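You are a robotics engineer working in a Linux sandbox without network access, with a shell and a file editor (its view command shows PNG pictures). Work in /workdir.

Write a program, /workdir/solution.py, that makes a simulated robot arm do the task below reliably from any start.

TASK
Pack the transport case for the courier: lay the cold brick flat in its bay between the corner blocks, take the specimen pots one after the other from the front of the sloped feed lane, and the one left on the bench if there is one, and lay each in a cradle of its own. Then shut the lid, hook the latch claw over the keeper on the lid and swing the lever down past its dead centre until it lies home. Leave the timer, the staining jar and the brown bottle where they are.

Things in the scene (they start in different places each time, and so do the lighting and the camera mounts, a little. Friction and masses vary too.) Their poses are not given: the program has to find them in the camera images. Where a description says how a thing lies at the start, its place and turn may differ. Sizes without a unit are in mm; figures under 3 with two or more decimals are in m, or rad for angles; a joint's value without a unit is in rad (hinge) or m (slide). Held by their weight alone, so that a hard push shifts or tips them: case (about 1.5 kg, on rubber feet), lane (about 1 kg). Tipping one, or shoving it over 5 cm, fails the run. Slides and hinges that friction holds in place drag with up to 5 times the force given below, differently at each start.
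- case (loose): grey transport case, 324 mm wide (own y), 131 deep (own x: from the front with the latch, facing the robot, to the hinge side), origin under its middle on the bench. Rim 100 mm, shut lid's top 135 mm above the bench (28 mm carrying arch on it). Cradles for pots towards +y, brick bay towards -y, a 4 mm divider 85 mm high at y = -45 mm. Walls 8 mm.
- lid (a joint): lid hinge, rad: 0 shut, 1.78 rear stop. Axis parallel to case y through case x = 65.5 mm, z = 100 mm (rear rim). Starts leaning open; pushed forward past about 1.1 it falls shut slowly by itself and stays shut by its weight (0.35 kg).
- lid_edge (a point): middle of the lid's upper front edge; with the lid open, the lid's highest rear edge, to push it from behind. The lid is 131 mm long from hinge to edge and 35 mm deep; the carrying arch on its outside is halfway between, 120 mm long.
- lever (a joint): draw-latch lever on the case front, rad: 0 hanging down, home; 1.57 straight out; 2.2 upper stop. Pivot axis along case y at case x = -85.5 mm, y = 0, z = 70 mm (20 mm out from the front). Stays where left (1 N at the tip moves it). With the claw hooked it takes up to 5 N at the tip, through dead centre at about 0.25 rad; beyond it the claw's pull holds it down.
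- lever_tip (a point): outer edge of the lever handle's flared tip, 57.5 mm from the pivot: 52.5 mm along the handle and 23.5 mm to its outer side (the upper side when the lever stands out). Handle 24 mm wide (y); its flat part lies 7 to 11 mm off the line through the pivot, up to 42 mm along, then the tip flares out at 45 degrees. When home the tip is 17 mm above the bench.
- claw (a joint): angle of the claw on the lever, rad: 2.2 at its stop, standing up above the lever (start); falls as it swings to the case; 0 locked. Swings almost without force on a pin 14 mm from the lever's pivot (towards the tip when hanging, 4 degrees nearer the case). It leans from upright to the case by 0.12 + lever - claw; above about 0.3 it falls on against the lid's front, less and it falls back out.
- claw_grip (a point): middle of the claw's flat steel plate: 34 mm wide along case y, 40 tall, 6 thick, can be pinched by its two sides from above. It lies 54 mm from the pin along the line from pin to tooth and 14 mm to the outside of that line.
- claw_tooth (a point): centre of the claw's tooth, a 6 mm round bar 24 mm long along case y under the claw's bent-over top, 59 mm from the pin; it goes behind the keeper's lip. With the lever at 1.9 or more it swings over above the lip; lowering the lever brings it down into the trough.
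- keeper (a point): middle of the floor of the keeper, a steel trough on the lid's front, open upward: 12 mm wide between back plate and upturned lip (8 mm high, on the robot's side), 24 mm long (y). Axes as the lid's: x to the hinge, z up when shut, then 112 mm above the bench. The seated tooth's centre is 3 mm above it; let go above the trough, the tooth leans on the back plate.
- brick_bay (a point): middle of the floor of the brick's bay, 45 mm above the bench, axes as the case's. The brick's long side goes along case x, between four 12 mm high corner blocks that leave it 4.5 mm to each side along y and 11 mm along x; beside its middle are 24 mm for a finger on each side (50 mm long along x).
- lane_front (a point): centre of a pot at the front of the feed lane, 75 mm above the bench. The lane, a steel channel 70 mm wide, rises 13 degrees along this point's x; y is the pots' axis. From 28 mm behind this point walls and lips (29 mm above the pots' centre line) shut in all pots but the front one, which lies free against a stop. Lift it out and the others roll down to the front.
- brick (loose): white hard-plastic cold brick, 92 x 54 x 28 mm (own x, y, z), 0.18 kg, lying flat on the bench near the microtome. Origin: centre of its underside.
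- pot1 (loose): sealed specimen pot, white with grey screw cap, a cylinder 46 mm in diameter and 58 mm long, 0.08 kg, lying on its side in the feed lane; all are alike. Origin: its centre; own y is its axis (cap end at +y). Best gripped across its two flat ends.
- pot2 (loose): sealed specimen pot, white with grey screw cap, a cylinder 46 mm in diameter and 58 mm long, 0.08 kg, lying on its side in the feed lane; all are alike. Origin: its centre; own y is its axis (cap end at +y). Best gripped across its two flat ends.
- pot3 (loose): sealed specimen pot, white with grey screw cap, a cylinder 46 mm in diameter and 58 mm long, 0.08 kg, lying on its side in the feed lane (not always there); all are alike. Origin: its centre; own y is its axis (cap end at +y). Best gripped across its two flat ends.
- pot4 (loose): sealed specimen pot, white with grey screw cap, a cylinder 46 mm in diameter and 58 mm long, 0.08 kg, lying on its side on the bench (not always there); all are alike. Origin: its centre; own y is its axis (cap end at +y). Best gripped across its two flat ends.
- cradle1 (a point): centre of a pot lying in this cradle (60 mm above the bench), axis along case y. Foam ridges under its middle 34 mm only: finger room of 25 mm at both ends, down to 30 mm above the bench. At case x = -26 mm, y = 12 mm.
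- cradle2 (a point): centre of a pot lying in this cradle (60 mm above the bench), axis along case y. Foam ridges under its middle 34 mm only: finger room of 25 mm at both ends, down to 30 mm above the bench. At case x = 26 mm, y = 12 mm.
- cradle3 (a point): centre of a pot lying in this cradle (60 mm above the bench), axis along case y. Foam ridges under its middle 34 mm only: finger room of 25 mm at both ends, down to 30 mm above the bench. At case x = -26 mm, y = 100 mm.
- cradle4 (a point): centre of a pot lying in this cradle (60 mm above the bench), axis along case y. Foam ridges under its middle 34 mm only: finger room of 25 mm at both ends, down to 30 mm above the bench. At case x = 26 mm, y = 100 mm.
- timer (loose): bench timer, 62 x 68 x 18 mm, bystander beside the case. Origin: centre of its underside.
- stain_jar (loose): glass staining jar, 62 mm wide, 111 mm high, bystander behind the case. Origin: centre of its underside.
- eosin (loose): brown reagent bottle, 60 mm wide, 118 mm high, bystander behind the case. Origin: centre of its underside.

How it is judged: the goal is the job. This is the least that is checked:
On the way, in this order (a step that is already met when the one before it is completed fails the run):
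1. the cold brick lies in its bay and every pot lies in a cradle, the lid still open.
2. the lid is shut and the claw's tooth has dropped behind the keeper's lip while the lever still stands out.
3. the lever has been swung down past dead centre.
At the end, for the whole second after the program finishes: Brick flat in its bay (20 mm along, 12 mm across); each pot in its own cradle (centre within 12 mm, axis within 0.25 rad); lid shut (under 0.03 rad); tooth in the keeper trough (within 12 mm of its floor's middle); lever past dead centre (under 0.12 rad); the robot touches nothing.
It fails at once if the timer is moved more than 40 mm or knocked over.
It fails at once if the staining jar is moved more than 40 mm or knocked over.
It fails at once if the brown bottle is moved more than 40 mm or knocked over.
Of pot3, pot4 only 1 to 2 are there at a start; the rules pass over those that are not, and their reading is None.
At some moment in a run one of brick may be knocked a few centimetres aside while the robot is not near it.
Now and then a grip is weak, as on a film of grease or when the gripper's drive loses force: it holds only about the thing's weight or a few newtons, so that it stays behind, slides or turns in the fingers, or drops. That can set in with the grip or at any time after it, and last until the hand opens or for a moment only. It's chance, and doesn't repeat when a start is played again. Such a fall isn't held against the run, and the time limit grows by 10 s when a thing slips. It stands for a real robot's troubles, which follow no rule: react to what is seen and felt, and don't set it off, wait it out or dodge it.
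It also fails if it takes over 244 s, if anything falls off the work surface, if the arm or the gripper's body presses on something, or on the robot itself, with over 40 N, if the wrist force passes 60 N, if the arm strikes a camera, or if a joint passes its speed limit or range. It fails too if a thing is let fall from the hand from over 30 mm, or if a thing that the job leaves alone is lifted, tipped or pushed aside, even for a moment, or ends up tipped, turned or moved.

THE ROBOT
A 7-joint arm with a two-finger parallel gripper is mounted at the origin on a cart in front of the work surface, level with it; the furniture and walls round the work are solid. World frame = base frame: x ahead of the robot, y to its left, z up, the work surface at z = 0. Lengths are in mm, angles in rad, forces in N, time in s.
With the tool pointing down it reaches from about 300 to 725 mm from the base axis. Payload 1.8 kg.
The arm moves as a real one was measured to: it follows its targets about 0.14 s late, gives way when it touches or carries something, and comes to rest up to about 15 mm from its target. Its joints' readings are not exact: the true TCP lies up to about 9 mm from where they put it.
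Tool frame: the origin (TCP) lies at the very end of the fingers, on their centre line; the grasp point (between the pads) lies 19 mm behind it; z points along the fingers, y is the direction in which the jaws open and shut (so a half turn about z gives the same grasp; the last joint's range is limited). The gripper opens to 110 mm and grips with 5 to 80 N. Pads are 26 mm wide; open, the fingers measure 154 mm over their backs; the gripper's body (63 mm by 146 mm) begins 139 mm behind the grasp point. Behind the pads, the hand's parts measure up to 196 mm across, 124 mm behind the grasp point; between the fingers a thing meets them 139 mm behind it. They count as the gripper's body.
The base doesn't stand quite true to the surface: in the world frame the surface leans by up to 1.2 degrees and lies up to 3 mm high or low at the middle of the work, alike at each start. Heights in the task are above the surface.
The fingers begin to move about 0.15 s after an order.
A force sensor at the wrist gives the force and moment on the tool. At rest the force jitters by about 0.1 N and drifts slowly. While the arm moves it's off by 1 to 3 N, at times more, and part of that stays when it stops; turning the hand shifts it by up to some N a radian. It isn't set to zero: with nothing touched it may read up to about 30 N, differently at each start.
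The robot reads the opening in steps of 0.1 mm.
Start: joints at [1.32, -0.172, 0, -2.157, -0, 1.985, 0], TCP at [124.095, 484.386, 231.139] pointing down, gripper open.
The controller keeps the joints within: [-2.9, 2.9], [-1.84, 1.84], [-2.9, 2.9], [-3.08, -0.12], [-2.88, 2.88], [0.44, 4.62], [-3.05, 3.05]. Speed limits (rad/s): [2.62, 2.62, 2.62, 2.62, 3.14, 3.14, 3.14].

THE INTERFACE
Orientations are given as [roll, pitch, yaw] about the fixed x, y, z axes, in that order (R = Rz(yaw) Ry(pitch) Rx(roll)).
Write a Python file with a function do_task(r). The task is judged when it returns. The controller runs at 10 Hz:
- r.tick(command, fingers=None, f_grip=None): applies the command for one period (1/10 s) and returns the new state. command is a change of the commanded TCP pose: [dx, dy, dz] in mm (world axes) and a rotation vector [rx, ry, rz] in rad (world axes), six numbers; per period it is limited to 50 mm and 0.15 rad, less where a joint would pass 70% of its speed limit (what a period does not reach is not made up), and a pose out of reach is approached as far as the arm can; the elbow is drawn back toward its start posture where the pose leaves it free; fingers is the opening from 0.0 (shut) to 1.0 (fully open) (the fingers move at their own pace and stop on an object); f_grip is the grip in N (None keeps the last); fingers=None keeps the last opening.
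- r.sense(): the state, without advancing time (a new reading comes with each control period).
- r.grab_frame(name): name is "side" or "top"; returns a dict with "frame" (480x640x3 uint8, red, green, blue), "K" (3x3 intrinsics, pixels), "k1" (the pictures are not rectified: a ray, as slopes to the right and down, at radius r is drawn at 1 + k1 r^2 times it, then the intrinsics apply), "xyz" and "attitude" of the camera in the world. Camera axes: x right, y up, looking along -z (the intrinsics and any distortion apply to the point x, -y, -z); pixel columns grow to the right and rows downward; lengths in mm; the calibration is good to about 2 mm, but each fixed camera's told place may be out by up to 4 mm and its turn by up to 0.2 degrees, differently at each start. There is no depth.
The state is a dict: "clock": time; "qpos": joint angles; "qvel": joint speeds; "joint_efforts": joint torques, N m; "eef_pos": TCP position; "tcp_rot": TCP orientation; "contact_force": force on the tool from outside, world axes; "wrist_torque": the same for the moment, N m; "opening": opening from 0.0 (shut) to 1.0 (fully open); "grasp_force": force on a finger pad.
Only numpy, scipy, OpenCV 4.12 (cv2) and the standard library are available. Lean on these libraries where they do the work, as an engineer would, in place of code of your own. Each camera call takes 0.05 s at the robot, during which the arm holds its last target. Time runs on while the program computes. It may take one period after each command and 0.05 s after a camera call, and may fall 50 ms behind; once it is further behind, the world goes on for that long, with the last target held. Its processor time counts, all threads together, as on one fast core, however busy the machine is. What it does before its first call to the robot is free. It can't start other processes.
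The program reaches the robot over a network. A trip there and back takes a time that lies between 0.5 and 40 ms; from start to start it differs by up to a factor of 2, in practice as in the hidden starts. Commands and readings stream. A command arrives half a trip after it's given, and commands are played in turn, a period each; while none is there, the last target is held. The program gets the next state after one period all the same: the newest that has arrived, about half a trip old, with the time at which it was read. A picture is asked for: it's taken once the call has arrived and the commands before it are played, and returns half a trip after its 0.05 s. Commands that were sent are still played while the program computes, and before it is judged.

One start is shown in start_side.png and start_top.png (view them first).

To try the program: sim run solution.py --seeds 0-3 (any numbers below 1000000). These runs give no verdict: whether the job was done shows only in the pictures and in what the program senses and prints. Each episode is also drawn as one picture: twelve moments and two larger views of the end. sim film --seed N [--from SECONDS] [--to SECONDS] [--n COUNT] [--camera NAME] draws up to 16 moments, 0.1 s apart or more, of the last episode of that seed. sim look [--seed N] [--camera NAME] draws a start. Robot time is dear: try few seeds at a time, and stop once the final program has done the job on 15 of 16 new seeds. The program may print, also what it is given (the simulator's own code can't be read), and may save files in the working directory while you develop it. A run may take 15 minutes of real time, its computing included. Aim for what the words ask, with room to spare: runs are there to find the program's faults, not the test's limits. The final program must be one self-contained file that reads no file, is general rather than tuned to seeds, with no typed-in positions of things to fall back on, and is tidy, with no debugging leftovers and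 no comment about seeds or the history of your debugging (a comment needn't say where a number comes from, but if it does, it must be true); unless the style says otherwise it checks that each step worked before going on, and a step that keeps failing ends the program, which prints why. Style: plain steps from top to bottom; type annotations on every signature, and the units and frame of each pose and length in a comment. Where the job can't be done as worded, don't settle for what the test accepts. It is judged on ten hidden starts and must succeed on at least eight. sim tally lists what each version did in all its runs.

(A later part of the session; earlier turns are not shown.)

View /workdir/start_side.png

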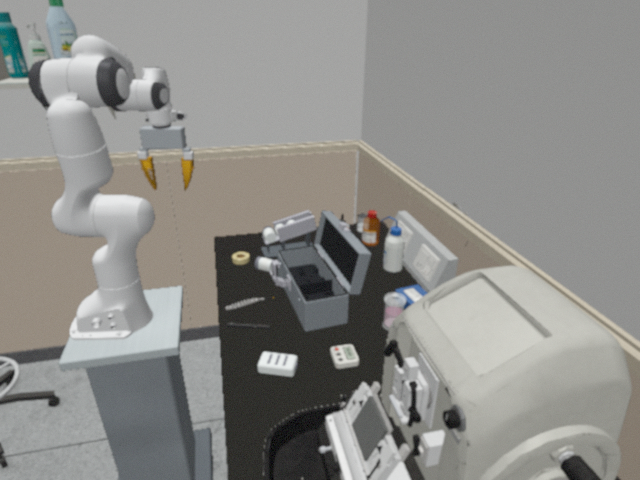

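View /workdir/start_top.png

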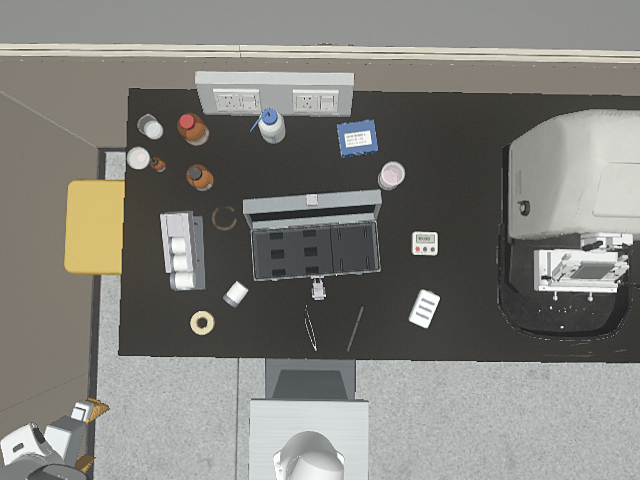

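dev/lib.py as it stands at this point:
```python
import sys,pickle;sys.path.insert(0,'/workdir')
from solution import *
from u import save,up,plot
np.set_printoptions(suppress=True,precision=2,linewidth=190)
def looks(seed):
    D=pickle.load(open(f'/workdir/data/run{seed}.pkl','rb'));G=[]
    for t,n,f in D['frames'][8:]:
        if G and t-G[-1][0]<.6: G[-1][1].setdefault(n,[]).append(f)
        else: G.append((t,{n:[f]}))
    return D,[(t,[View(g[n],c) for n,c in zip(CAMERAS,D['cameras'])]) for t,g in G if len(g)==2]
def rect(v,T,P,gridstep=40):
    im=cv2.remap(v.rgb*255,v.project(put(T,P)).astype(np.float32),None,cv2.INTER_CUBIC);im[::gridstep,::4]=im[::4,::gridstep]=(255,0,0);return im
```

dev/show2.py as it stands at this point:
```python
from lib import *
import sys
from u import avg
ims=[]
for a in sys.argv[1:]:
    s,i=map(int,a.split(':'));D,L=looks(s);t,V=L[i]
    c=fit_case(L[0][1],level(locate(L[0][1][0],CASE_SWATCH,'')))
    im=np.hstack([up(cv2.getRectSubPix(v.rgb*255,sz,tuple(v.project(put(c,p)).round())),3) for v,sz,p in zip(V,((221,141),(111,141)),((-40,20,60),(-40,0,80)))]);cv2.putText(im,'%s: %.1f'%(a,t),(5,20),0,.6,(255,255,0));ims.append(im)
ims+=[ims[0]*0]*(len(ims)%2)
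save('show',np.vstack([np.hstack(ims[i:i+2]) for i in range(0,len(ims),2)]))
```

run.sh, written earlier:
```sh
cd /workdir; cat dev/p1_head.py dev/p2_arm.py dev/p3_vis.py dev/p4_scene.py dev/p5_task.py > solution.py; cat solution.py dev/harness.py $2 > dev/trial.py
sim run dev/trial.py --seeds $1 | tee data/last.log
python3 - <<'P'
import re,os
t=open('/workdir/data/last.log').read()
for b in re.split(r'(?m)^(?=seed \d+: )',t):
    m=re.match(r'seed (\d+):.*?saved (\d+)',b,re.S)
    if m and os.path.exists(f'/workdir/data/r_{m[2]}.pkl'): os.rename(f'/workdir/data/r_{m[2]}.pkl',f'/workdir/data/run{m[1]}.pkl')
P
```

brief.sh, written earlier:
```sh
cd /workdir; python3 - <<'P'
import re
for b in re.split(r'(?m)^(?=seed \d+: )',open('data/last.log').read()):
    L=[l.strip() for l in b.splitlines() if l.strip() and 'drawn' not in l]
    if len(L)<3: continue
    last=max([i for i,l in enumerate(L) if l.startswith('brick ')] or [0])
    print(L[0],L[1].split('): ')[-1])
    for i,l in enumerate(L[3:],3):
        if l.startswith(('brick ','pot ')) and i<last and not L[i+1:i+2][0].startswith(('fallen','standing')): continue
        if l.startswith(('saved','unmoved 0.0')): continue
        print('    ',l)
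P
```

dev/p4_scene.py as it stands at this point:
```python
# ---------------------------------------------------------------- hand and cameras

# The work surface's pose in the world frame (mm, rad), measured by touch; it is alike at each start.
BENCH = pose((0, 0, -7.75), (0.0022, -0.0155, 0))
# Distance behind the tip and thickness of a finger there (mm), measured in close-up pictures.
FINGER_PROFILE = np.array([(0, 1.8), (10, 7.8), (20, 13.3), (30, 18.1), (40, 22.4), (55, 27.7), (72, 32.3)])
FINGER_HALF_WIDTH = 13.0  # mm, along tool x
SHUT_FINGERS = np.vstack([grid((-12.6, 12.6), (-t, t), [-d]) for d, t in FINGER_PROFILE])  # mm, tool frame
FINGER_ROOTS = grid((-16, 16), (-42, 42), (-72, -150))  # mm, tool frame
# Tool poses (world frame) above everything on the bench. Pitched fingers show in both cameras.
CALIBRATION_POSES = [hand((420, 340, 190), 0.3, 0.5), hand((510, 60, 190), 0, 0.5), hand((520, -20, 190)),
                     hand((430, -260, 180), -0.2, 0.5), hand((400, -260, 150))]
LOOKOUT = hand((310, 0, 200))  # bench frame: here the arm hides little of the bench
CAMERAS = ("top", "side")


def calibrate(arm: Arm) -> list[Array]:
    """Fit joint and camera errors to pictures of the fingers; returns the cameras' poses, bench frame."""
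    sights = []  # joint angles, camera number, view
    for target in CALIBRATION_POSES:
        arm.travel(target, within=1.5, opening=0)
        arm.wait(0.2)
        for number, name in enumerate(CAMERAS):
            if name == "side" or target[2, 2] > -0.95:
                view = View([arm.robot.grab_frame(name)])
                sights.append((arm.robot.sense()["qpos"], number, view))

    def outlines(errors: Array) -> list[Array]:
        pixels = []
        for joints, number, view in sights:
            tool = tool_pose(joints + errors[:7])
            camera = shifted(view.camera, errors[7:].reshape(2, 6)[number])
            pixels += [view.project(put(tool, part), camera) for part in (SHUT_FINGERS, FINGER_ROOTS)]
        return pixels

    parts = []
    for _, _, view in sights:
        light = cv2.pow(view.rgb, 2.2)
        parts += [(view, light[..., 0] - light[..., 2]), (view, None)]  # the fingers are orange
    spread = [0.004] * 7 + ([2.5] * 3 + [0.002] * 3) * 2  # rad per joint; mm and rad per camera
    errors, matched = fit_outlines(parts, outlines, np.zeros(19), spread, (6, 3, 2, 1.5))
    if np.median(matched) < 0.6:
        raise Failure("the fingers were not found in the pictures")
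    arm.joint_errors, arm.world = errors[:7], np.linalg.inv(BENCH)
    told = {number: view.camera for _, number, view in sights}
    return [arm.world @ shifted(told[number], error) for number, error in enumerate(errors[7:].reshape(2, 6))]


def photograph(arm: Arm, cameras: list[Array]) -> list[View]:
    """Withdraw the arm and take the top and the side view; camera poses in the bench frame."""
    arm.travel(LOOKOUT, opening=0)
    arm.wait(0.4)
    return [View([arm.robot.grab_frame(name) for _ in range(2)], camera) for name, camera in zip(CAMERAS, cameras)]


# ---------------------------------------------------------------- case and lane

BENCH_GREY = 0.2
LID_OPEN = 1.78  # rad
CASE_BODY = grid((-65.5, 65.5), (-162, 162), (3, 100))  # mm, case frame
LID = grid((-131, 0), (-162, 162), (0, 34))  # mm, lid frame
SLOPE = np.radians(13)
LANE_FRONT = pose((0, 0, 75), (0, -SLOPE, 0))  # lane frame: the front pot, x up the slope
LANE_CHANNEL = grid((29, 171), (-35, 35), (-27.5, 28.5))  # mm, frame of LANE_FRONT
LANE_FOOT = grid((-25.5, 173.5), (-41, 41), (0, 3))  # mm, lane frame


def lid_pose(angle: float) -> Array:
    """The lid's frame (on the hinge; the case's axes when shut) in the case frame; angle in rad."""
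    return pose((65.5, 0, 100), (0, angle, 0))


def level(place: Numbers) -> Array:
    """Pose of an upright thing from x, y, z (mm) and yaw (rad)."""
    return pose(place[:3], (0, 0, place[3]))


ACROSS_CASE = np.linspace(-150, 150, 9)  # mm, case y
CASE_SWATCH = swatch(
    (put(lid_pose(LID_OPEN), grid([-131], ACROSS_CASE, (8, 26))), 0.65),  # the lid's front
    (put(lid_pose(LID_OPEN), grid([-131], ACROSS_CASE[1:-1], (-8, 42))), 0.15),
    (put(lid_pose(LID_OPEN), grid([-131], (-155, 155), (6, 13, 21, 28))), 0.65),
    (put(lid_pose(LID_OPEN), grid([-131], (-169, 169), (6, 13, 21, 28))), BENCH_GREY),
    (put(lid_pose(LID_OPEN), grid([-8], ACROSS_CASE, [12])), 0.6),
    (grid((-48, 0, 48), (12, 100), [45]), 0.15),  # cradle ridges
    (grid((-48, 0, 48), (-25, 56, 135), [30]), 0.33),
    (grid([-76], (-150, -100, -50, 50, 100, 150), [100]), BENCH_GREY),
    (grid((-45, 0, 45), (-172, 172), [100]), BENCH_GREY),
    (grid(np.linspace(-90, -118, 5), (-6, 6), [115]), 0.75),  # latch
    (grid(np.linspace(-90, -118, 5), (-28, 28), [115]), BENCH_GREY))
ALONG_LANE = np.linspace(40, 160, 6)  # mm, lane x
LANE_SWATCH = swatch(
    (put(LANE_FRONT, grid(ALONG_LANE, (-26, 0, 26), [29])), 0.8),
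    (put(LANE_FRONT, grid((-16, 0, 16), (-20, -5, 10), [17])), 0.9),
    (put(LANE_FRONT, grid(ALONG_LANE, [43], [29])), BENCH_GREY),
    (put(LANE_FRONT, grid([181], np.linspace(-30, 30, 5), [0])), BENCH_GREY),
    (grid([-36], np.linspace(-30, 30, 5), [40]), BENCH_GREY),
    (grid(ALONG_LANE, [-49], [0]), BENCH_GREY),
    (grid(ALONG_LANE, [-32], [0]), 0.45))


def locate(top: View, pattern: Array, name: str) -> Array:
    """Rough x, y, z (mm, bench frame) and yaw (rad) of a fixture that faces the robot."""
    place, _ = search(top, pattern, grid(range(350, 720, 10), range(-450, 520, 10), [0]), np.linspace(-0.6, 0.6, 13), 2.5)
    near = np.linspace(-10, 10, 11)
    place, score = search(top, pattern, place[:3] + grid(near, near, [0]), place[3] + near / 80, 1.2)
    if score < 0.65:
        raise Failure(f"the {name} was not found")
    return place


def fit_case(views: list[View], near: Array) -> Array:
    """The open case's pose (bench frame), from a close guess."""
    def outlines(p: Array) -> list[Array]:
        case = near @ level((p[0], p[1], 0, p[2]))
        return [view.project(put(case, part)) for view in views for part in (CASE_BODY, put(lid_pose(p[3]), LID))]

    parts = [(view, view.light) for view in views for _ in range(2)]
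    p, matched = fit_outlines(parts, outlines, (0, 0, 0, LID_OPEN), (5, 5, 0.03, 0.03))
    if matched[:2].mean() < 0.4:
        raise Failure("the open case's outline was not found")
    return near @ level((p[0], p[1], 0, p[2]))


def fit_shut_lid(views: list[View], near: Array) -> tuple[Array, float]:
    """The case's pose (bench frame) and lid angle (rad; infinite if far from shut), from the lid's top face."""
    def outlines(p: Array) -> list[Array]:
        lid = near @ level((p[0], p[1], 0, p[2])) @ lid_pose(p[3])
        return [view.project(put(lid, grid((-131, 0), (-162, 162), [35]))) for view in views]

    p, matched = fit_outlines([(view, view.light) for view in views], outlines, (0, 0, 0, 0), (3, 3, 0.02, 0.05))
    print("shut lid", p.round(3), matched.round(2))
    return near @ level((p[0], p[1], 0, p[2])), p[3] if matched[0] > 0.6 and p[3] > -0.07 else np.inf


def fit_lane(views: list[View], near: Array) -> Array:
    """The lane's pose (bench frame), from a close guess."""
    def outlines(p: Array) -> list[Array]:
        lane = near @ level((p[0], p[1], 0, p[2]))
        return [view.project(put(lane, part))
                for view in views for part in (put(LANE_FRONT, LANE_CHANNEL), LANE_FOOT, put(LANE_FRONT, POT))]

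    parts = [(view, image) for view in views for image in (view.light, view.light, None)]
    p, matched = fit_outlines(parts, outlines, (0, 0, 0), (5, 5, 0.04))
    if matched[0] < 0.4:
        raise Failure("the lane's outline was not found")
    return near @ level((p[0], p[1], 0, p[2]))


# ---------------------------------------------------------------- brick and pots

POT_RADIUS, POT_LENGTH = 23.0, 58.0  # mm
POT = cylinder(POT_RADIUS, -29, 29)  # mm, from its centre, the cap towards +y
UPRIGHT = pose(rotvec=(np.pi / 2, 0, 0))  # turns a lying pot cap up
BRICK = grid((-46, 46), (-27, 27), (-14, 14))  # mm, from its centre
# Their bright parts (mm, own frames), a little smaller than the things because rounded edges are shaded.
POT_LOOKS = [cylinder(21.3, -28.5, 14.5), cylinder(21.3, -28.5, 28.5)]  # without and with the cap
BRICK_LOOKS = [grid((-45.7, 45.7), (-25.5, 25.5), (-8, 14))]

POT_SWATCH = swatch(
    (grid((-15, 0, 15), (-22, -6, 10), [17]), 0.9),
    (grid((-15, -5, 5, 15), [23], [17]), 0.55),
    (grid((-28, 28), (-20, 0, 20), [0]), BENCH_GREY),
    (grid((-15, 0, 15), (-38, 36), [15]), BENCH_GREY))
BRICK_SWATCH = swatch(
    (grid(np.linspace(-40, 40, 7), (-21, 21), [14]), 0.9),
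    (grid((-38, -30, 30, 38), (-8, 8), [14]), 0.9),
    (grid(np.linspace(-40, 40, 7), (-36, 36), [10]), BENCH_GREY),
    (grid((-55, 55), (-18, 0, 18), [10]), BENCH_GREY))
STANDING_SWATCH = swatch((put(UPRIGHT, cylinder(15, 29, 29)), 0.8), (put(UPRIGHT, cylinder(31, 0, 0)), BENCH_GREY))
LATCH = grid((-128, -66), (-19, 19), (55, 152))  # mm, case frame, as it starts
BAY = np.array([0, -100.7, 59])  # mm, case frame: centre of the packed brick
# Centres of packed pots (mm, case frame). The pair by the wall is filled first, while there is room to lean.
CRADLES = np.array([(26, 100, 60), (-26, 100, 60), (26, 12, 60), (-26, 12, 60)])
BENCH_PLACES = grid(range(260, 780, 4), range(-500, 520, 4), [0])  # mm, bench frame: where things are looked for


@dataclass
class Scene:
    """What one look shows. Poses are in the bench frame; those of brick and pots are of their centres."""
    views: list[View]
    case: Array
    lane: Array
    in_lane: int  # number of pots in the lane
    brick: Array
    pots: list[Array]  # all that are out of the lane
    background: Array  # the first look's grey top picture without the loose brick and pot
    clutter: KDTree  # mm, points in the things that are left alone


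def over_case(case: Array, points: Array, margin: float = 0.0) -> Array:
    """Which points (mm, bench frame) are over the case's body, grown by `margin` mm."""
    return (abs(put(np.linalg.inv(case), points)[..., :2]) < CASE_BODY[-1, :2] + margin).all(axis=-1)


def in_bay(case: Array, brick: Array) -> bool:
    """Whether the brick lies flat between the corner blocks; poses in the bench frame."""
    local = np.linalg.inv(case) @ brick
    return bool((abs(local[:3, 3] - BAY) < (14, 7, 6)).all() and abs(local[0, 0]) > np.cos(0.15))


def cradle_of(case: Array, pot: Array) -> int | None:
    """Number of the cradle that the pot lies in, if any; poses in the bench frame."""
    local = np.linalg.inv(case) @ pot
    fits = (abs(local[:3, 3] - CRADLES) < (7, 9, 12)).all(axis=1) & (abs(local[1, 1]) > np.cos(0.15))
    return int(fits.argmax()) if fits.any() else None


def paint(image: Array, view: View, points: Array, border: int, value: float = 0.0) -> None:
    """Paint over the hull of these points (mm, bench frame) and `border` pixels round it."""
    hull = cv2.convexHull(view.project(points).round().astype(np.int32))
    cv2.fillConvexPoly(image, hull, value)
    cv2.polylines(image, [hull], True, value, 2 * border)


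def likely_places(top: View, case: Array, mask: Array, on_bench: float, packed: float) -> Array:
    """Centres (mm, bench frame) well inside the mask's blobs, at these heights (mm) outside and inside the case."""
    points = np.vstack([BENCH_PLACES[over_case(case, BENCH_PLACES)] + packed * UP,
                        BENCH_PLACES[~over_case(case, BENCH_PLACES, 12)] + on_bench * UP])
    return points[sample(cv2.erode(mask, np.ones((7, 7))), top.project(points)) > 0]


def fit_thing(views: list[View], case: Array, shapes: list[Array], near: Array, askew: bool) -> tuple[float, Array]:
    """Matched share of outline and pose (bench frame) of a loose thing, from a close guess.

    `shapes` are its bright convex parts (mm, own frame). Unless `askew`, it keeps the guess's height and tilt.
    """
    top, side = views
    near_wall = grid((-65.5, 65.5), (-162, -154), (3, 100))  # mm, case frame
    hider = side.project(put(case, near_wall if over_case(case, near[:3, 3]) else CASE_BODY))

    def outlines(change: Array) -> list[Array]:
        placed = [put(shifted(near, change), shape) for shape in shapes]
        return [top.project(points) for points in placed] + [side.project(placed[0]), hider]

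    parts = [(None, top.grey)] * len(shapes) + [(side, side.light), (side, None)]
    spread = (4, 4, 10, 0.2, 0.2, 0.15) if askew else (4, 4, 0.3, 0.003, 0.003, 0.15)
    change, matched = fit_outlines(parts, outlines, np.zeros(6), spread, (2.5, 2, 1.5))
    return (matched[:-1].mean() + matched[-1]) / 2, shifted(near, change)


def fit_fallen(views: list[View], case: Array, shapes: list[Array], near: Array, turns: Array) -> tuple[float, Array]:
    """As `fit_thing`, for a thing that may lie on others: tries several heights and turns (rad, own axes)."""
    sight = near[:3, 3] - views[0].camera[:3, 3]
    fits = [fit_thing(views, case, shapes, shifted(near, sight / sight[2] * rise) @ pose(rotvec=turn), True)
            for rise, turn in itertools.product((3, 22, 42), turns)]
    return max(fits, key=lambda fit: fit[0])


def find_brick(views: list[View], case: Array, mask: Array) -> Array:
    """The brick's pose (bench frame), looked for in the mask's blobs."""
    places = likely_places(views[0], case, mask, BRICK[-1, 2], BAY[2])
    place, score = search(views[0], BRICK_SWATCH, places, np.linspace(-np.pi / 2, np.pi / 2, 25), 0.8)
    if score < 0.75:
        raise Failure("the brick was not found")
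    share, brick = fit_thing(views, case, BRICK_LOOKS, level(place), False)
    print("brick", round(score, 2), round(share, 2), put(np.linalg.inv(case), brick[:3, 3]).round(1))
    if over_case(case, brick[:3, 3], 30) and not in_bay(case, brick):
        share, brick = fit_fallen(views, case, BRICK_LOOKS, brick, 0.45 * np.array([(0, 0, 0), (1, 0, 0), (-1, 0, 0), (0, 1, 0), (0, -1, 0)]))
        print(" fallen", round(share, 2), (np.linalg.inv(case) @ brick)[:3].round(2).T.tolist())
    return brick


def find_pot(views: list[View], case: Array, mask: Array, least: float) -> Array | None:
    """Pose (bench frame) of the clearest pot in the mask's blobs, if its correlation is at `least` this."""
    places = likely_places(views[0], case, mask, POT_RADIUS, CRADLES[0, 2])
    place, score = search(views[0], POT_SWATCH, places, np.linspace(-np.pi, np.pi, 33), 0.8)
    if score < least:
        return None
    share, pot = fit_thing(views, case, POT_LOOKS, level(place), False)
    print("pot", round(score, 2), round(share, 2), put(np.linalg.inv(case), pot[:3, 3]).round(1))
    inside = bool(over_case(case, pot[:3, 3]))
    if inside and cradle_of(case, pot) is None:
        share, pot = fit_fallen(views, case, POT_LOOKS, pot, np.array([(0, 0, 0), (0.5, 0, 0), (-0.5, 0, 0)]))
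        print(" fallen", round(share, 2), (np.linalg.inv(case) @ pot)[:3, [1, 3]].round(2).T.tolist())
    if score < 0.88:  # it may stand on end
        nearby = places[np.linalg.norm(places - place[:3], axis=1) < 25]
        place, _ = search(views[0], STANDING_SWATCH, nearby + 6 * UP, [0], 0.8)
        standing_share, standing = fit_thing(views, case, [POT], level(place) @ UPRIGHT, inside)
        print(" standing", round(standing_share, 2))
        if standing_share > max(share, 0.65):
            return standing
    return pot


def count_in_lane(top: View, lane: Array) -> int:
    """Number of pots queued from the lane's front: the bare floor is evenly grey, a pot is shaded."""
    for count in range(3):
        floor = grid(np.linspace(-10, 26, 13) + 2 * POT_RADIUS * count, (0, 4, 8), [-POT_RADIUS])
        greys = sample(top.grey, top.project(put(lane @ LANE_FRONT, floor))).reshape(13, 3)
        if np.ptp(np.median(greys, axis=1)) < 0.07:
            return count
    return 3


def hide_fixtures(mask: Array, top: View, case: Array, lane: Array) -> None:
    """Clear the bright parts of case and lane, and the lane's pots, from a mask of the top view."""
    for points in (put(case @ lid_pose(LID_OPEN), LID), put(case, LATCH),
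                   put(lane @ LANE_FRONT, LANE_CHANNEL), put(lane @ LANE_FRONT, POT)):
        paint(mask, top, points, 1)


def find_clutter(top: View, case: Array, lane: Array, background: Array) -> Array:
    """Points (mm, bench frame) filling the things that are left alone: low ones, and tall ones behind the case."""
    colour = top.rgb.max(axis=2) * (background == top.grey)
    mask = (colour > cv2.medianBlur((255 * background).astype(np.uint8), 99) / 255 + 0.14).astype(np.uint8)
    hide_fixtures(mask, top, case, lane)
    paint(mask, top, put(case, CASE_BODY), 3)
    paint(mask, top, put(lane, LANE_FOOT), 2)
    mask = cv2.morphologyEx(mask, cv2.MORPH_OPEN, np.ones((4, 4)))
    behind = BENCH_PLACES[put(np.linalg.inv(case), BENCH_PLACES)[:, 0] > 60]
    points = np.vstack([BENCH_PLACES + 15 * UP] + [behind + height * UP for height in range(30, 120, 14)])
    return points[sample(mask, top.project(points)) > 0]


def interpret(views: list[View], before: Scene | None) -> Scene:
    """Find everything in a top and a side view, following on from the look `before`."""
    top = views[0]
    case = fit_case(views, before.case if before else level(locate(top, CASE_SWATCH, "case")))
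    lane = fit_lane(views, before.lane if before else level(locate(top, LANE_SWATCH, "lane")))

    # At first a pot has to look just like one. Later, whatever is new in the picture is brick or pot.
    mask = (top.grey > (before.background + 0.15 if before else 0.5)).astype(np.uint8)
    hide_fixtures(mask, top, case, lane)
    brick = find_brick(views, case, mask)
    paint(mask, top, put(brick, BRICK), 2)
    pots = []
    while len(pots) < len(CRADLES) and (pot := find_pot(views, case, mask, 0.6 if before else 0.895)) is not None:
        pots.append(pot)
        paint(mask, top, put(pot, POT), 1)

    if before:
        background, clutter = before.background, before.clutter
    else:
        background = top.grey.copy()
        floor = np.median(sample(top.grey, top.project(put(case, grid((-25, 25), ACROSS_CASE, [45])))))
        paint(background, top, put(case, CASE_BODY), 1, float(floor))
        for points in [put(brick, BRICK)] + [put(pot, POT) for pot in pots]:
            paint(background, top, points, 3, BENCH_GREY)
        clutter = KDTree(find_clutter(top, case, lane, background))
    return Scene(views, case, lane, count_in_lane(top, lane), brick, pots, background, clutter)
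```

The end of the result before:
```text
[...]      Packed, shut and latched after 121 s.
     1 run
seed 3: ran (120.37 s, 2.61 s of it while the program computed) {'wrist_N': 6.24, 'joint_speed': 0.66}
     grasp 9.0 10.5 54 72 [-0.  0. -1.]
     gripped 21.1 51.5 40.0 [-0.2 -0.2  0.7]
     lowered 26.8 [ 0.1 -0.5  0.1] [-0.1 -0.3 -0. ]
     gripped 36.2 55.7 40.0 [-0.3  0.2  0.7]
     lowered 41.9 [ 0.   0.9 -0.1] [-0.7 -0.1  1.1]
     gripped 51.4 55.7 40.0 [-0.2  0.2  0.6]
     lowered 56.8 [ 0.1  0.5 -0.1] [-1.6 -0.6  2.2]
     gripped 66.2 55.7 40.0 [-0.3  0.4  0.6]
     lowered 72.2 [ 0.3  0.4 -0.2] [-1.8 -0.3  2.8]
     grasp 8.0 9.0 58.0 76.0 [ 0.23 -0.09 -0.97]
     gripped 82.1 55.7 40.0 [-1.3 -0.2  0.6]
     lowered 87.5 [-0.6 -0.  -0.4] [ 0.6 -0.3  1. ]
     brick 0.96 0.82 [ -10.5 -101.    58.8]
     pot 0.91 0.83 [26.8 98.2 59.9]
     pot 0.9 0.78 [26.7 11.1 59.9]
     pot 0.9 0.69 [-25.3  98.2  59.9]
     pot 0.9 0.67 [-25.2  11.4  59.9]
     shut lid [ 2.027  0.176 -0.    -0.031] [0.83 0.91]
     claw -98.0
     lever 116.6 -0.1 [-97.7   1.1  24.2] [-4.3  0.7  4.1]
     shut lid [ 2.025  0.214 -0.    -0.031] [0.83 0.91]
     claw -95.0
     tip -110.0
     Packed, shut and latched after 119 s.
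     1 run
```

```bash
cd /workdir/dev; cat > scan.py <<'E'
from lib import *
for s in map(int,sys.argv[1:]):
    D=pickle.load(open(f'../data/run{s}.pkl','rb'));T=[x for x,_ in D['ticks']];f=0;out=[];cur=[]
    for st,c in D['ticks']:
        if c is not None: f=c
        if f==0 and st['opening']>.3 and (cur or st['grasp_force']>1): cur.append((st['clock'],st['grasp_force'],st['opening']*110))
        elif cur:
            a=np.array(cur);cur=[]
            if len(a)>4: out.append('%.0f-%.0f F%.0f w%.1f-%.1f'%(a[0,0],a[-1,0],a[3:,1].min(),a[3:,2].min(),a[3:,2].max()))
    print(s,out)
E
python3 scan.py 0 1 2 3 7 21 32; cat > t11.py <<'E'
from lib import *
R=[]
for s in (0,1,2,3,21,32):
    D,L=looks(s);c=fit_case(L[-4][1],level(locate(L[0][1][0],CASE_SWATCH,'')));V=L[-2][1]
    p,m=fit_outlines([(v,v.light) for v in V],lambda p:[v.project(put(c@lid_pose(0),grid(p[:2],(-p[2],p[2]),[p[3]]))) for v in V],(-131,0,162,35),(3,3,2,3));print(s,p,m)
    for parts in ('top face','box'):
      for im in('light','grey'):
        sh=grid((-130.3,-.5),(-161.5,161.5),[34.5] if parts=='top face' else (1,35))
        p,m=fit_outlines([(v,getattr(v,im)) for v in V],lambda p:[v.project(put(c@level((p[0],p[1],0,p[2]))@lid_pose(p[3]),sh)) for v in V],(0,0,0,0),(.5,.5,.002,.05));print('   ',parts,im,p*[1,1,1,100],m)
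E
python3 t11.py
```

```text
0 ['21-27 F40 w50.8-51.5', '37-43 F40 w55.5-55.5', '52-58 F40 w55.5-55.5', '67-73 F40 w55.5-55.5', '83-89 F40 w41.7-41.7', '99-105 F40 w55.5-55.5']
1 ['21-27 F40 w51.5-51.5', '37-44 F40 w56.4-56.4']
2 ['21-26 F40 w51.5-51.5', '36-42 F40 w55.7-55.7', '52-58 F40 w55.7-55.7', '65-72 F40 w55.8-55.8']
3 ['21-27 F40 w51.5-51.5', '36-42 F40 w55.7-55.7', '51-57 F40 w55.7-55.7', '66-72 F40 w55.7-55.7', '82-87 F40 w55.7-55.7']
7 ['22-27 F40 w51.5-51.5', '37-43 F40 w55.7-55.7', '76-81 F40 w55.7-55.7', '91-98 F40 w55.7-55.7']
21 ['22-28 F40 w51.5-51.5', '38-43 F40 w55.7-55.7', '53-58 F40 w55.7-55.7', '69-76 F40 w55.7-55.7']
32 ['21-28 F40 w51.5-51.5', '38-44 F3 w55.5-57.6', '54-59 F10 w55.5-57.2', '69-76 F40 w55.7-55.7', '85-90 F40 w55.5-55.5']
0 [-129.63    0.6   161.45   32.68] [0.84 0.97]
    top face light [ 1.2   0.18  0.   -1.56] [0.84 0.96]
    top face grey [ 1.03  0.21  0.   -1.06] [0.83 0.91]
    box light [ 1.35  0.23  0.   -2.05] [0.84 0.57]
    box grey [ 0.91  0.23  0.   -0.16] [0.83 0.61]
1 [-130.16   -0.1   161.53   31.13] [0.84 0.93]
    top face light [ 0.65  0.05  0.   -2.2 ] [0.84 0.72]
    top face grey [ 0.64  0.09  0.   -2.62] [0.83 0.74]
    box light [ 0.86  0.15 -0.   -3.32] [0.84 0.46]
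    box grey [ 0.6   0.11  0.   -2.85] [0.83 0.47]
2 [-129.81    0.45  161.55   33.97] [0.84 0.97]
    top face light [ 0.77  0.12  0.   -0.45] [0.83 0.98]
    top face grey [ 0.8   0.13  0.   -0.43] [0.82 0.96]
    box light [ 0.86  0.19  0.   -0.73] [0.84 0.56]
    box grey [0.22 0.24 0.   3.23] [0.83 0.56]
3 [-129.48    0.68  161.56   31.83] [0.83 0.97]
    top face light [ 1.36  0.21 -0.   -2.05] [0.83 0.9 ]
    top face grey [ 1.26  0.26 -0.   -2.09] [0.82 0.86]
    box light [ 1.32  0.28 -0.   -2.19] [0.83 0.53]
    box grey [ 1.07  0.25 -0.   -1.47] [0.83 0.53]
21 [-129.61    1.11  162.     32.31] [0.84 0.95]
    top face light [ 1.21 -0.03  0.   -1.01] [0.83 0.89]
    top face grey [ 1.12 -0.04  0.   -0.7 ] [0.82 0.86]
    box light [0.8  0.01 0.   0.02] [0.83 0.48]
    box grey [ 0.25 -0.13  0.    4.11] [0.82 0.39]
32 [-130.66    0.55  162.08   31.78] [0.83 0.97]
    top face light [ 0.68 -0.04  0.   -2.09] [0.83 0.91]
    top face grey [ 0.6  -0.    0.   -2.38] [0.79 0.85]
    box light [ 0.47 -0.    0.   -1.69] [0.83 0.49]
    box grey [-0.47 -0.1   0.    3.83] [0.83 0.35]
```

```bash
cd /workdir; python3 - <<'E'
def rep(a,b):
    global s
    assert s.count(a)>=1,a
    s=s.replace(a,b)
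s=open('dev/p4_scene.py').read()
rep("put(lid, grid((-131, 0), (-162, 162), [35]))","put(lid, LID_TOP)")
rep("SLOPE = ","LID_TOP = grid((-130, 0.6), (-161.7, 161.7), [32.5])  # mm, lid frame: its bright face, as it shows when shut\nSLOPE = ")
open('dev/p4_scene.py','w').write(s)
E
bash dev/run.sh 4-6 dev/inject.py > /dev/null; bash dev/brief.sh;  bash dev/run.sh 8-9 dev/inject.py > /dev/null; bash dev/brief.sh
```

```text
seed 4: ran (96.06 s, 2.81 s of it while the program computed) {'wrist_N': 10.1, 'joint_speed': 0.51}
     grasp 9.0 10.6 54 72 [-0. -0. -1.]
     gripped 20.9 51.5 40.0 [-0.2 -0.1  0.6]
     lowered 26.4 [ 0.1 -0.7 -0. ] [-0.4 -0.4  0.1]
     gripped 36.6 55.7 40.0 [ 0.1 -0.3  1.2]
     #### DROP 39.3 [613. 132. 183.]
     At 40 s the thing slipped out of the fingers; looking again.
     pot 0.94 0.89 [26.1 21.2 59.9]
     fallen 0.88 [[0.01, -1.0, -0.0], [26.4, 21.35, 57.08]]
     grasp 6.0 7.4 58.0 70.0 [ 0.  0. -1.]
     dragged [27.8  9.2 80. ] [1.5 2.3 6.3]
     gripped 60.2 55.7 40.0 [-0.  -0.1  1.1]
     lowered 66.2 [ 0.3  0.1 -0.6] [-2.3 -0.5  3. ]
     grasp 9.0 14.0 58.0 76.0 [-0. -0. -1.]
     gripped 75.8 55.7 40.0 [-0.8 -0.4  0.5]
     #### DROP 80.2 [587. 113. 131.]
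     lowered 80.9 [ -6.4  -0.5 -26.6] [-1.   3.  11.9]
     set down 12.0 [[0.0, -0.0, -1.0], [390.0, 0.0, 14.0]]
     At 82 s the thing slipped out of the fingers; looking again.
     pot 0.95 0.92 [-26.1  74.2  59.9]
     fallen 0.97 [[0.05, 1.0, 0.07], [-26.05, 74.62, 58.7]]
     grasp 9.0 14.4 58.0 76.0 [ 0.01  0.07 -1.  ]
     dragged [-26.1 102.6  79.9] [-0.3 -3.   7.3]
     brick 0.98 0.7 [  -0.5 -100.8   58.8]
     pot 0.95 1.0 [-25.8  98.5  59.9]
     pot 0.95 0.83 [26.1 11.5 59.9]
     pot 0.95 0.88 [26.2 99.5 59.9]
     Stopped after 94 s: PACKED (test ends).
seed 5: ran (176.41 s, 6.7 s of it while the program computed) {'wrist_N': 7.06, 'joint_speed': 0.51}
     grasp 9.0 10.5 54 72 [-0. -0. -1.]
     gripped 22.2 51.5 40.0 [-0.9 -0.3  0.7]
     lowered 27.8 [ 0.  -0.8  0.3] [0.3 0.2 0.5]
     gripped 38.1 55.7 40.0 [-0.3 -0.5  0.5]
     lowered 44.4 [ 0.5  0.1 -1.1] [-2.8 -0.5  3.7]
     gripped 55.0 55.7 40.0 [-0.5 -0.3  0.8]
     #### DROP 56.8 [461. 380. 177.]
     At 57 s the thing slipped out of the fingers; looking again.
     pot 0.86 0.44 [-84.8 313.   23. ]
     standing 0.78
     gripped 66.6 55.5 40.0 [-0.4 -0.   1. ]
     #### DROP 68.8 [518. 265. 177.]
     At 70 s the thing slipped out of the fingers; looking again.
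     pot 0.93 0.97 [-27.4 112.8  60.1]
     fallen 1.0 [[-0.01, 1.0, 0.05], [-27.42, 112.34, 61.6]]
     pot 0.86 0.45 [-84.9 313.   23. ]
     standing 0.78
     grasp -14.8 -3.6 58.0 65.0 [ 0.    0.05 -1.  ]
     dragged [-23.4  97.6  81.3] [-0.5  2.1  6.2]
     pot 0.86 0.43 [-84.6 313.   23. ]
     standing 0.8
     grasp 8.0 11.2 58.0 76.0 [ 0.14 -0.21 -0.97]
     gripped 88.6 55.5 40.0 [-0.4 -0.1  0.6]
     #### DROP 89.8 [466. 168. 112.]
     At 91 s the thing slipped out of the fingers; looking again.
     pot 0.86 0.41 [-84.8 312.9  23. ]
     standing 0.76
     pot 0.85 0.38 [-59.8 217.4  23. ]
     standing 0.71
     grasp 9.0 23.0 46.0 64.0 [ 0. -0. -1.]
     gripped 99.2 42.0 40.0 [ 0.3 -0.3  0.8]
     At 100 s the thing slipped out of the fingers; looking again.
     pot 0.86 0.37 [-85.1 312.9  23. ]
     standing 0.75
     pot 0.84 0.37 [-60.  217.5  23. ]
     standing 0.66
     grasp 8.1 12.8 46.0 64.0 [ 0.15  0.26 -0.96]
     gripped 110.6 41.9 40.0 [-0.6 -1.   0.5]
     set down 11.1 [[0.0, -0.81, -0.58], [360.0, -240.0, 30.98]]
     lowered 119.1 [-0.6  1.5  0.4] [-0.4  0.2  1.6]
     pot 0.84 0.36 [-59.9 217.5  23. ]
     standing 0.69
     grasp 9.0 13.9 58.0 76.0 [-0. -0. -1.]
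     gripped 130.5 55.5 40.0 [-0.3  0.8  0.6]
     lowered 136.7 [ 0.2 -0.6  0.2] [-0.6 -0.5  1.4]
     pot 0.85 0.38 [-59.8 217.5  23. ]
     standing 0.69
     grasp 9.0 29.0 46.0 64.0 [ 0. -0. -1.]
     gripped 147.2 42.0 40.0 [0.1 0.1 1. ]
     set down 10.3 [[0.0, 0.81, -0.58], [360.0, 160.0, 35.56]]
     lowered 154.7 [-2.6  0.1 -0. ] [ 0.4 -0.8  0.2]
     grasp 9.0 14.1 58.0 76.0 [ 0.  0. -1.]
     gripped 165.7 55.5 40.0 [-1.  -0.4  0.3]
     lowered 171.2 [-0.  -0.   0.1] [-0.5  0.1  2.4]
     brick 0.97 0.93 [  10.5 -103.8   58.8]
     pot 0.93 0.83 [24.8 12.4 59.9]
     pot 0.93 0.88 [24.6 98.7 60.1]
     pot 0.93 0.91 [-27.2 101.4  60.1]
     pot 0.93 0.78 [-27.2  11.3  60.1]
     Stopped after 174 s: PACKED (test ends).
seed 6: ran (110.82 s, 4.24 s of it while the program computed) {'wrist_N': 7.79, 'joint_speed': 0.45}
     grasp 9.0 10.5 54 72 [-0. -0. -1.]
     gripped 22.3 51.5 40.0 [-0.6  0.1  0.6]
     #### DROP 24.2 [ 516. -198.  182.]
     At 25 s the thing slipped out of the fingers; looking again.
     gripped 33.6 55.7 40.0 [-0.5 -0.1  0.6]
     #### DROP 37.1 [617.  36. 140.]
     At 38 s the thing slipped out of the fingers; looking again.
     pot 0.92 0.95 [25.5 70.7 59.9]
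     fallen 0.89 [[-0.01, 0.9, 0.44], [25.97, 76.47, 57.79]]
     grasp 3.6 3.6 58.0 70.0 [ 0.01  0.44 -0.9 ]
     dragged [ 26.  102.7  81.4] [ 0.1 -2.1  5.8]
     gripped 57.1 55.7 40.0 [-0.3 -0.   0.7]
     lowered 62.5 [ 0.1 -0.1  0.6] [-0.3 -0.3  0.2]
     gripped 72.3 55.7 40.0 [-0.3 -0.1  0.8]
     #### DROP 73.7 [490. 326. 172.]
     At 74 s the thing slipped out of the fingers; looking again.
     grasp 9.0 14.0 58.0 76.0 [-0.  0. -1.]
     gripped 82.9 55.8 40.0 [-0.4 -0.4  0.8]
     lowered 88.8 [-0.2 -0.3  0.1] [-0.   0.1  0.7]
     grasp 5.7 6.7 58.0 76.0 [-0.04 -0.24 -0.97]
     gripped 99.6 55.7 40.0 [ 0.3 -0.7  0.3]
     lowered 105.7 [-0.6  0.1  0.1] [-0.8 -0.2  3.1]
     brick 0.97 0.49 [ -3.1 -98.3  59. ]
     pot 0.93 0.88 [25.9 95.2 60. ]
     pot 0.93 0.76 [-26.   11.4  59.9]
     pot 0.93 0.78 [-26.2  98.7  60. ]
     pot 0.93 0.78 [26.1 12.3 60. ]
     Stopped after 109 s: PACKED (test ends).
     3 run
seed 8: ran (98.65 s, 3.84 s of it while the program computed) {'wrist_N': 11.57, 'joint_speed': 0.44}
     grasp 9.0 10.5 54 72 [-0.  0. -1.]
     gripped 20.9 51.5 40.0 [-0.3 -0.3  1. ]
     lowered 27.0 [ 0.2 -0.6 -0. ] [-0.6 -0.3  0. ]
     gripped 36.9 55.7 40.0 [-0.3  0.   1.1]
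     lowered 42.2 [ 0.   0.2 -0.1] [-0.   0.4 -0.3]
     gripped 52.4 55.7 40.0 [-0.1  0.1  0.9]
     lowered 57.2 [ 0.2 -0.3 -0. ] [-1.8 -0.8  1.1]
     grasp 9.0 14.1 58.0 76.0 [ 0.  0. -1.]
     gripped 66.6 55.7 40.0 [-0.7 -0.5  0.6]
     #### DROP 68.4 [436. 156. 183.]
     At 69 s the thing slipped out of the fingers; looking again.
     pot 0.85 0.68 [-20.9  47.7  60. ]
     fallen 0.91 [[-0.94, -0.04, -0.34], [-17.45, 48.14, 59.58]]
     standing 0.42
     pot 0.83 0.7 [-27.2 102.9  60. ]
     standing 0.36
     grasp -15.8 -3.9 58.0 70.0 [ 0.34  0.04 -0.94]
     At 78 s the fingers were stopped on the way in; looking again.
     pot 0.87 0.56 [-13.9  50.6  60. ]
     fallen 0.71 [[-0.99, -0.06, 0.13], [-15.23, 51.11, 52.67]]
     standing 0.51
     pot 0.84 0.71 [-27.1 104.9  60. ]
     standing 0.46
     grasp -15.6 -3.9 58.0 65.0 [-0.13 -0.02 -0.99]
     gripped 87.3 56.7 39.4 [-8.5 -0.6 -8.5]
     lowered 93.4 [-0.4 -0.2 -8.3] [-3.2 -0.4  5.7]
     brick 0.97 0.89 [  6.5 -95.9  58.8]
     pot 0.92 0.75 [ 25.1 105.9  60.1]
     pot 0.91 0.78 [-27.2 104.6  60. ]
     pot 0.91 0.77 [25.2 17.1 59.9]
     Stopped after 97 s: PACKED (test ends).
seed 9: ran (151.22 s, 8.0 s of it while the program computed) {'wrist_N': 16.01, 'joint_speed': 0.45}
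     grasp 9.0 10.7 54 72 [-0.  0. -1.]
     gripped 22.3 51.5 40.0 [-0.8  0.   0.7]
     #### DROP 26.7 [ 571. -138.  111.]
     lowered 27.5 [ -2.9   1.2 -11. ] [-0.4  0.1  6.5]
     gripped 37.4 55.7 40.0 [ 0.2 -0.3  1.1]
     lowered 44.6 [-1.  -0.7 -0.7] [ 0.8 -0.1  2. ]
     gripped 54.7 55.7 40.0 [-0.2  0.2  0.8]
     lowered 61.5 [-1.2 -0.7 -0.6] [ 0.9 -0.7  1.6]
     gripped 71.3 55.7 40.0 [-0.1  0.2  0.8]
     #### DROP 74.7 [587. -26. 178.]
     At 75 s the thing slipped out of the fingers; looking again.
     pot 0.81 0.76 [ 26.6 105.5  60. ]
     standing 0.28
     pot 0.71 0.36 [19.4 51.6 60. ]
     fallen 0.55 [[-0.99, -0.09, 0.12], [13.45, 50.93, 98.87]]
     standing 0.62
     grasp 1.1 10.8 46.0 64.0 [ 0.29  0.04 -0.96]
     gripped 83.4 0.5 0.0 [-0.3  0.1  0.5]
     At 85 s the fingers did not shut on the thing as planned; looking again.
     pot 0.81 0.79 [ 26.6 105.5  60. ]
     standing 0.35
     pot 0.71 0.36 [19.5 51.6 60. ]
     fallen 0.53 [[-0.74, -0.05, 0.67], [14.02, 51.36, 61.59]]
     standing 0.59
     grasp -19.3 -1.4 46.0 53.0 [ 0.22  0.42 -0.88]
     gripped 92.3 38.7 35.1 [-1.1 -0.1 -1.3]
     At 94 s the fingers did not shut on the thing as planned; looking again.
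     pot 0.79 0.42 [18.7 47.9 60. ]
     fallen 0.51 [[-0.94, 0.11, -0.31], [16.12, 48.42, 66.05]]
     standing 0.72
     grasp 1.1 3.5 46.0 64.0 [ 0.26  0.15 -0.96]
     gripped 101.8 35.0 40.0 [-0.1 -0.1  0.9]
     At 103 s the fingers did not shut on the thing as planned; looking again.
     pot 0.79 0.44 [18.6 48.9 60. ]
     fallen 0.53 [[-0.99, 0.14, -0.02], [17.28, 48.72, 70.87]]
     standing 0.74
     grasp -1.0 1.5 46.0 53.0 [ 0. -0. -1.]
     gripped 110.2 36.0 40.0 [0.2 0.1 0.2]
     At 112 s the fingers did not shut on the thing as planned; looking again.
     pot 0.78 0.44 [18.6 47.9 60. ]
     fallen 0.52 [[-0.75, 0.08, 0.66], [13.98, 48.45, 62.84]]
     standing 0.76
     grasp -3.4 3.0 46.0 64.0 [ 0.26  0.15 -0.96]
     gripped 119.7 35.5 40.0 [-0.3  0.1  0.8]
     At 121 s the fingers did not shut on the thing as planned; looking again.
     pot 0.79 0.39 [18.8 48.7 60. ]
     fallen 0.49 [[-0.76, 0.08, 0.65], [13.66, 49.19, 62.02]]
     standing 0.73
     grasp -3.5 1.0 46.0 53.0 [ 0.3  -0.   -0.96]
     gripped 128.9 34.9 40.0 [-0.7 -0.4  0.7]
     At 130 s the fingers did not shut on the thing as planned; looking again.
     pot 0.79 0.4 [18.8 47.9 60. ]
     fallen 0.52 [[-0.79, 0.08, 0.61], [13.89, 48.6, 61.27]]
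     standing 0.74
     grasp -3.8 1.9 46.0 53.0 [ 0. -0. -1.]
     gripped 137.0 35.9 40.0 [ 0.2 -0.6  0.2]
     At 138 s the fingers did not shut on the thing as planned; looking again.
     pot 0.79 0.27 [19.  46.1 60. ]
     fallen 0.51 [[-0.98, -0.15, 0.13], [13.13, 45.62, 100.25]]
     standing 0.74
     grasp -5.5 -0.0 46.0 53.0 [ 0.  0. -1.]
     gripped 145.5 0.5 17.6 [-7.6 -4.9 -8.1]
     At 147 s the fingers did not shut on the thing as planned; looking again.
     brick 0.97 0.83 [ -10.7 -105.5   58.8]
     pot 0.95 0.94 [-140.7  245.    23.1]
     pot 0.93 0.84 [-25.4  98.1  60.1]
     pot 0.89 0.86 [ 26.6 106.   60.1]
     pot 0.89 0.71 [29. 43. 60.]
     fallen 0.95 [[0.21, 0.95, -0.24], [28.44, 39.76, 59.14]]
     Stopped after 149 s: the case is still not packed after twelve moves.
     2 run
```

```bash
cd /workdir/dev; python3 show2.py 9:4 9:6 9:9 9:-1 8:4 5:5; python3 scan.py 4 5 6 8 9
```

View /workdir/pics/show.png

```text
4 ['21-26 F40 w51.5-51.5', '36-39 F40 w55.7-55.7', '60-66 F40 w55.7-55.7', '76-80 F40 w55.7-55.7']
5 ['22-28 F40 w51.5-51.5', '38-44 F40 w55.7-55.7', '55-57 F12 w57.0-57.0', '67-69 F40 w55.5-55.5', '89-90 F40 w55.5-55.5', '99-100 F3 w44.2-45.0', '111-119 F40 w41.9-41.9', '130-137 F40 w55.5-55.5', '147-155 F40 w42.0-42.0', '166-171 F40 w55.5-55.5']
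6 ['22-24 F40 w51.5-51.5', '34-37 F40 w55.7-55.7', '57-62 F40 w55.7-55.7', '72-74 F40 w55.7-55.7', '83-89 F40 w55.8-55.8', '100-106 F40 w55.7-55.7']
8 ['21-27 F40 w51.5-51.5', '37-42 F40 w55.7-55.7', '52-57 F40 w55.7-55.7', '66-68 F40 w55.7-55.7', '87-93 F39 w56.7-56.7']
9 ['22-27 F40 w51.5-51.5', '37-45 F40 w55.7-55.7', '55-61 F17 w55.7-56.8', '71-75 F4 w55.5-57.5']
```

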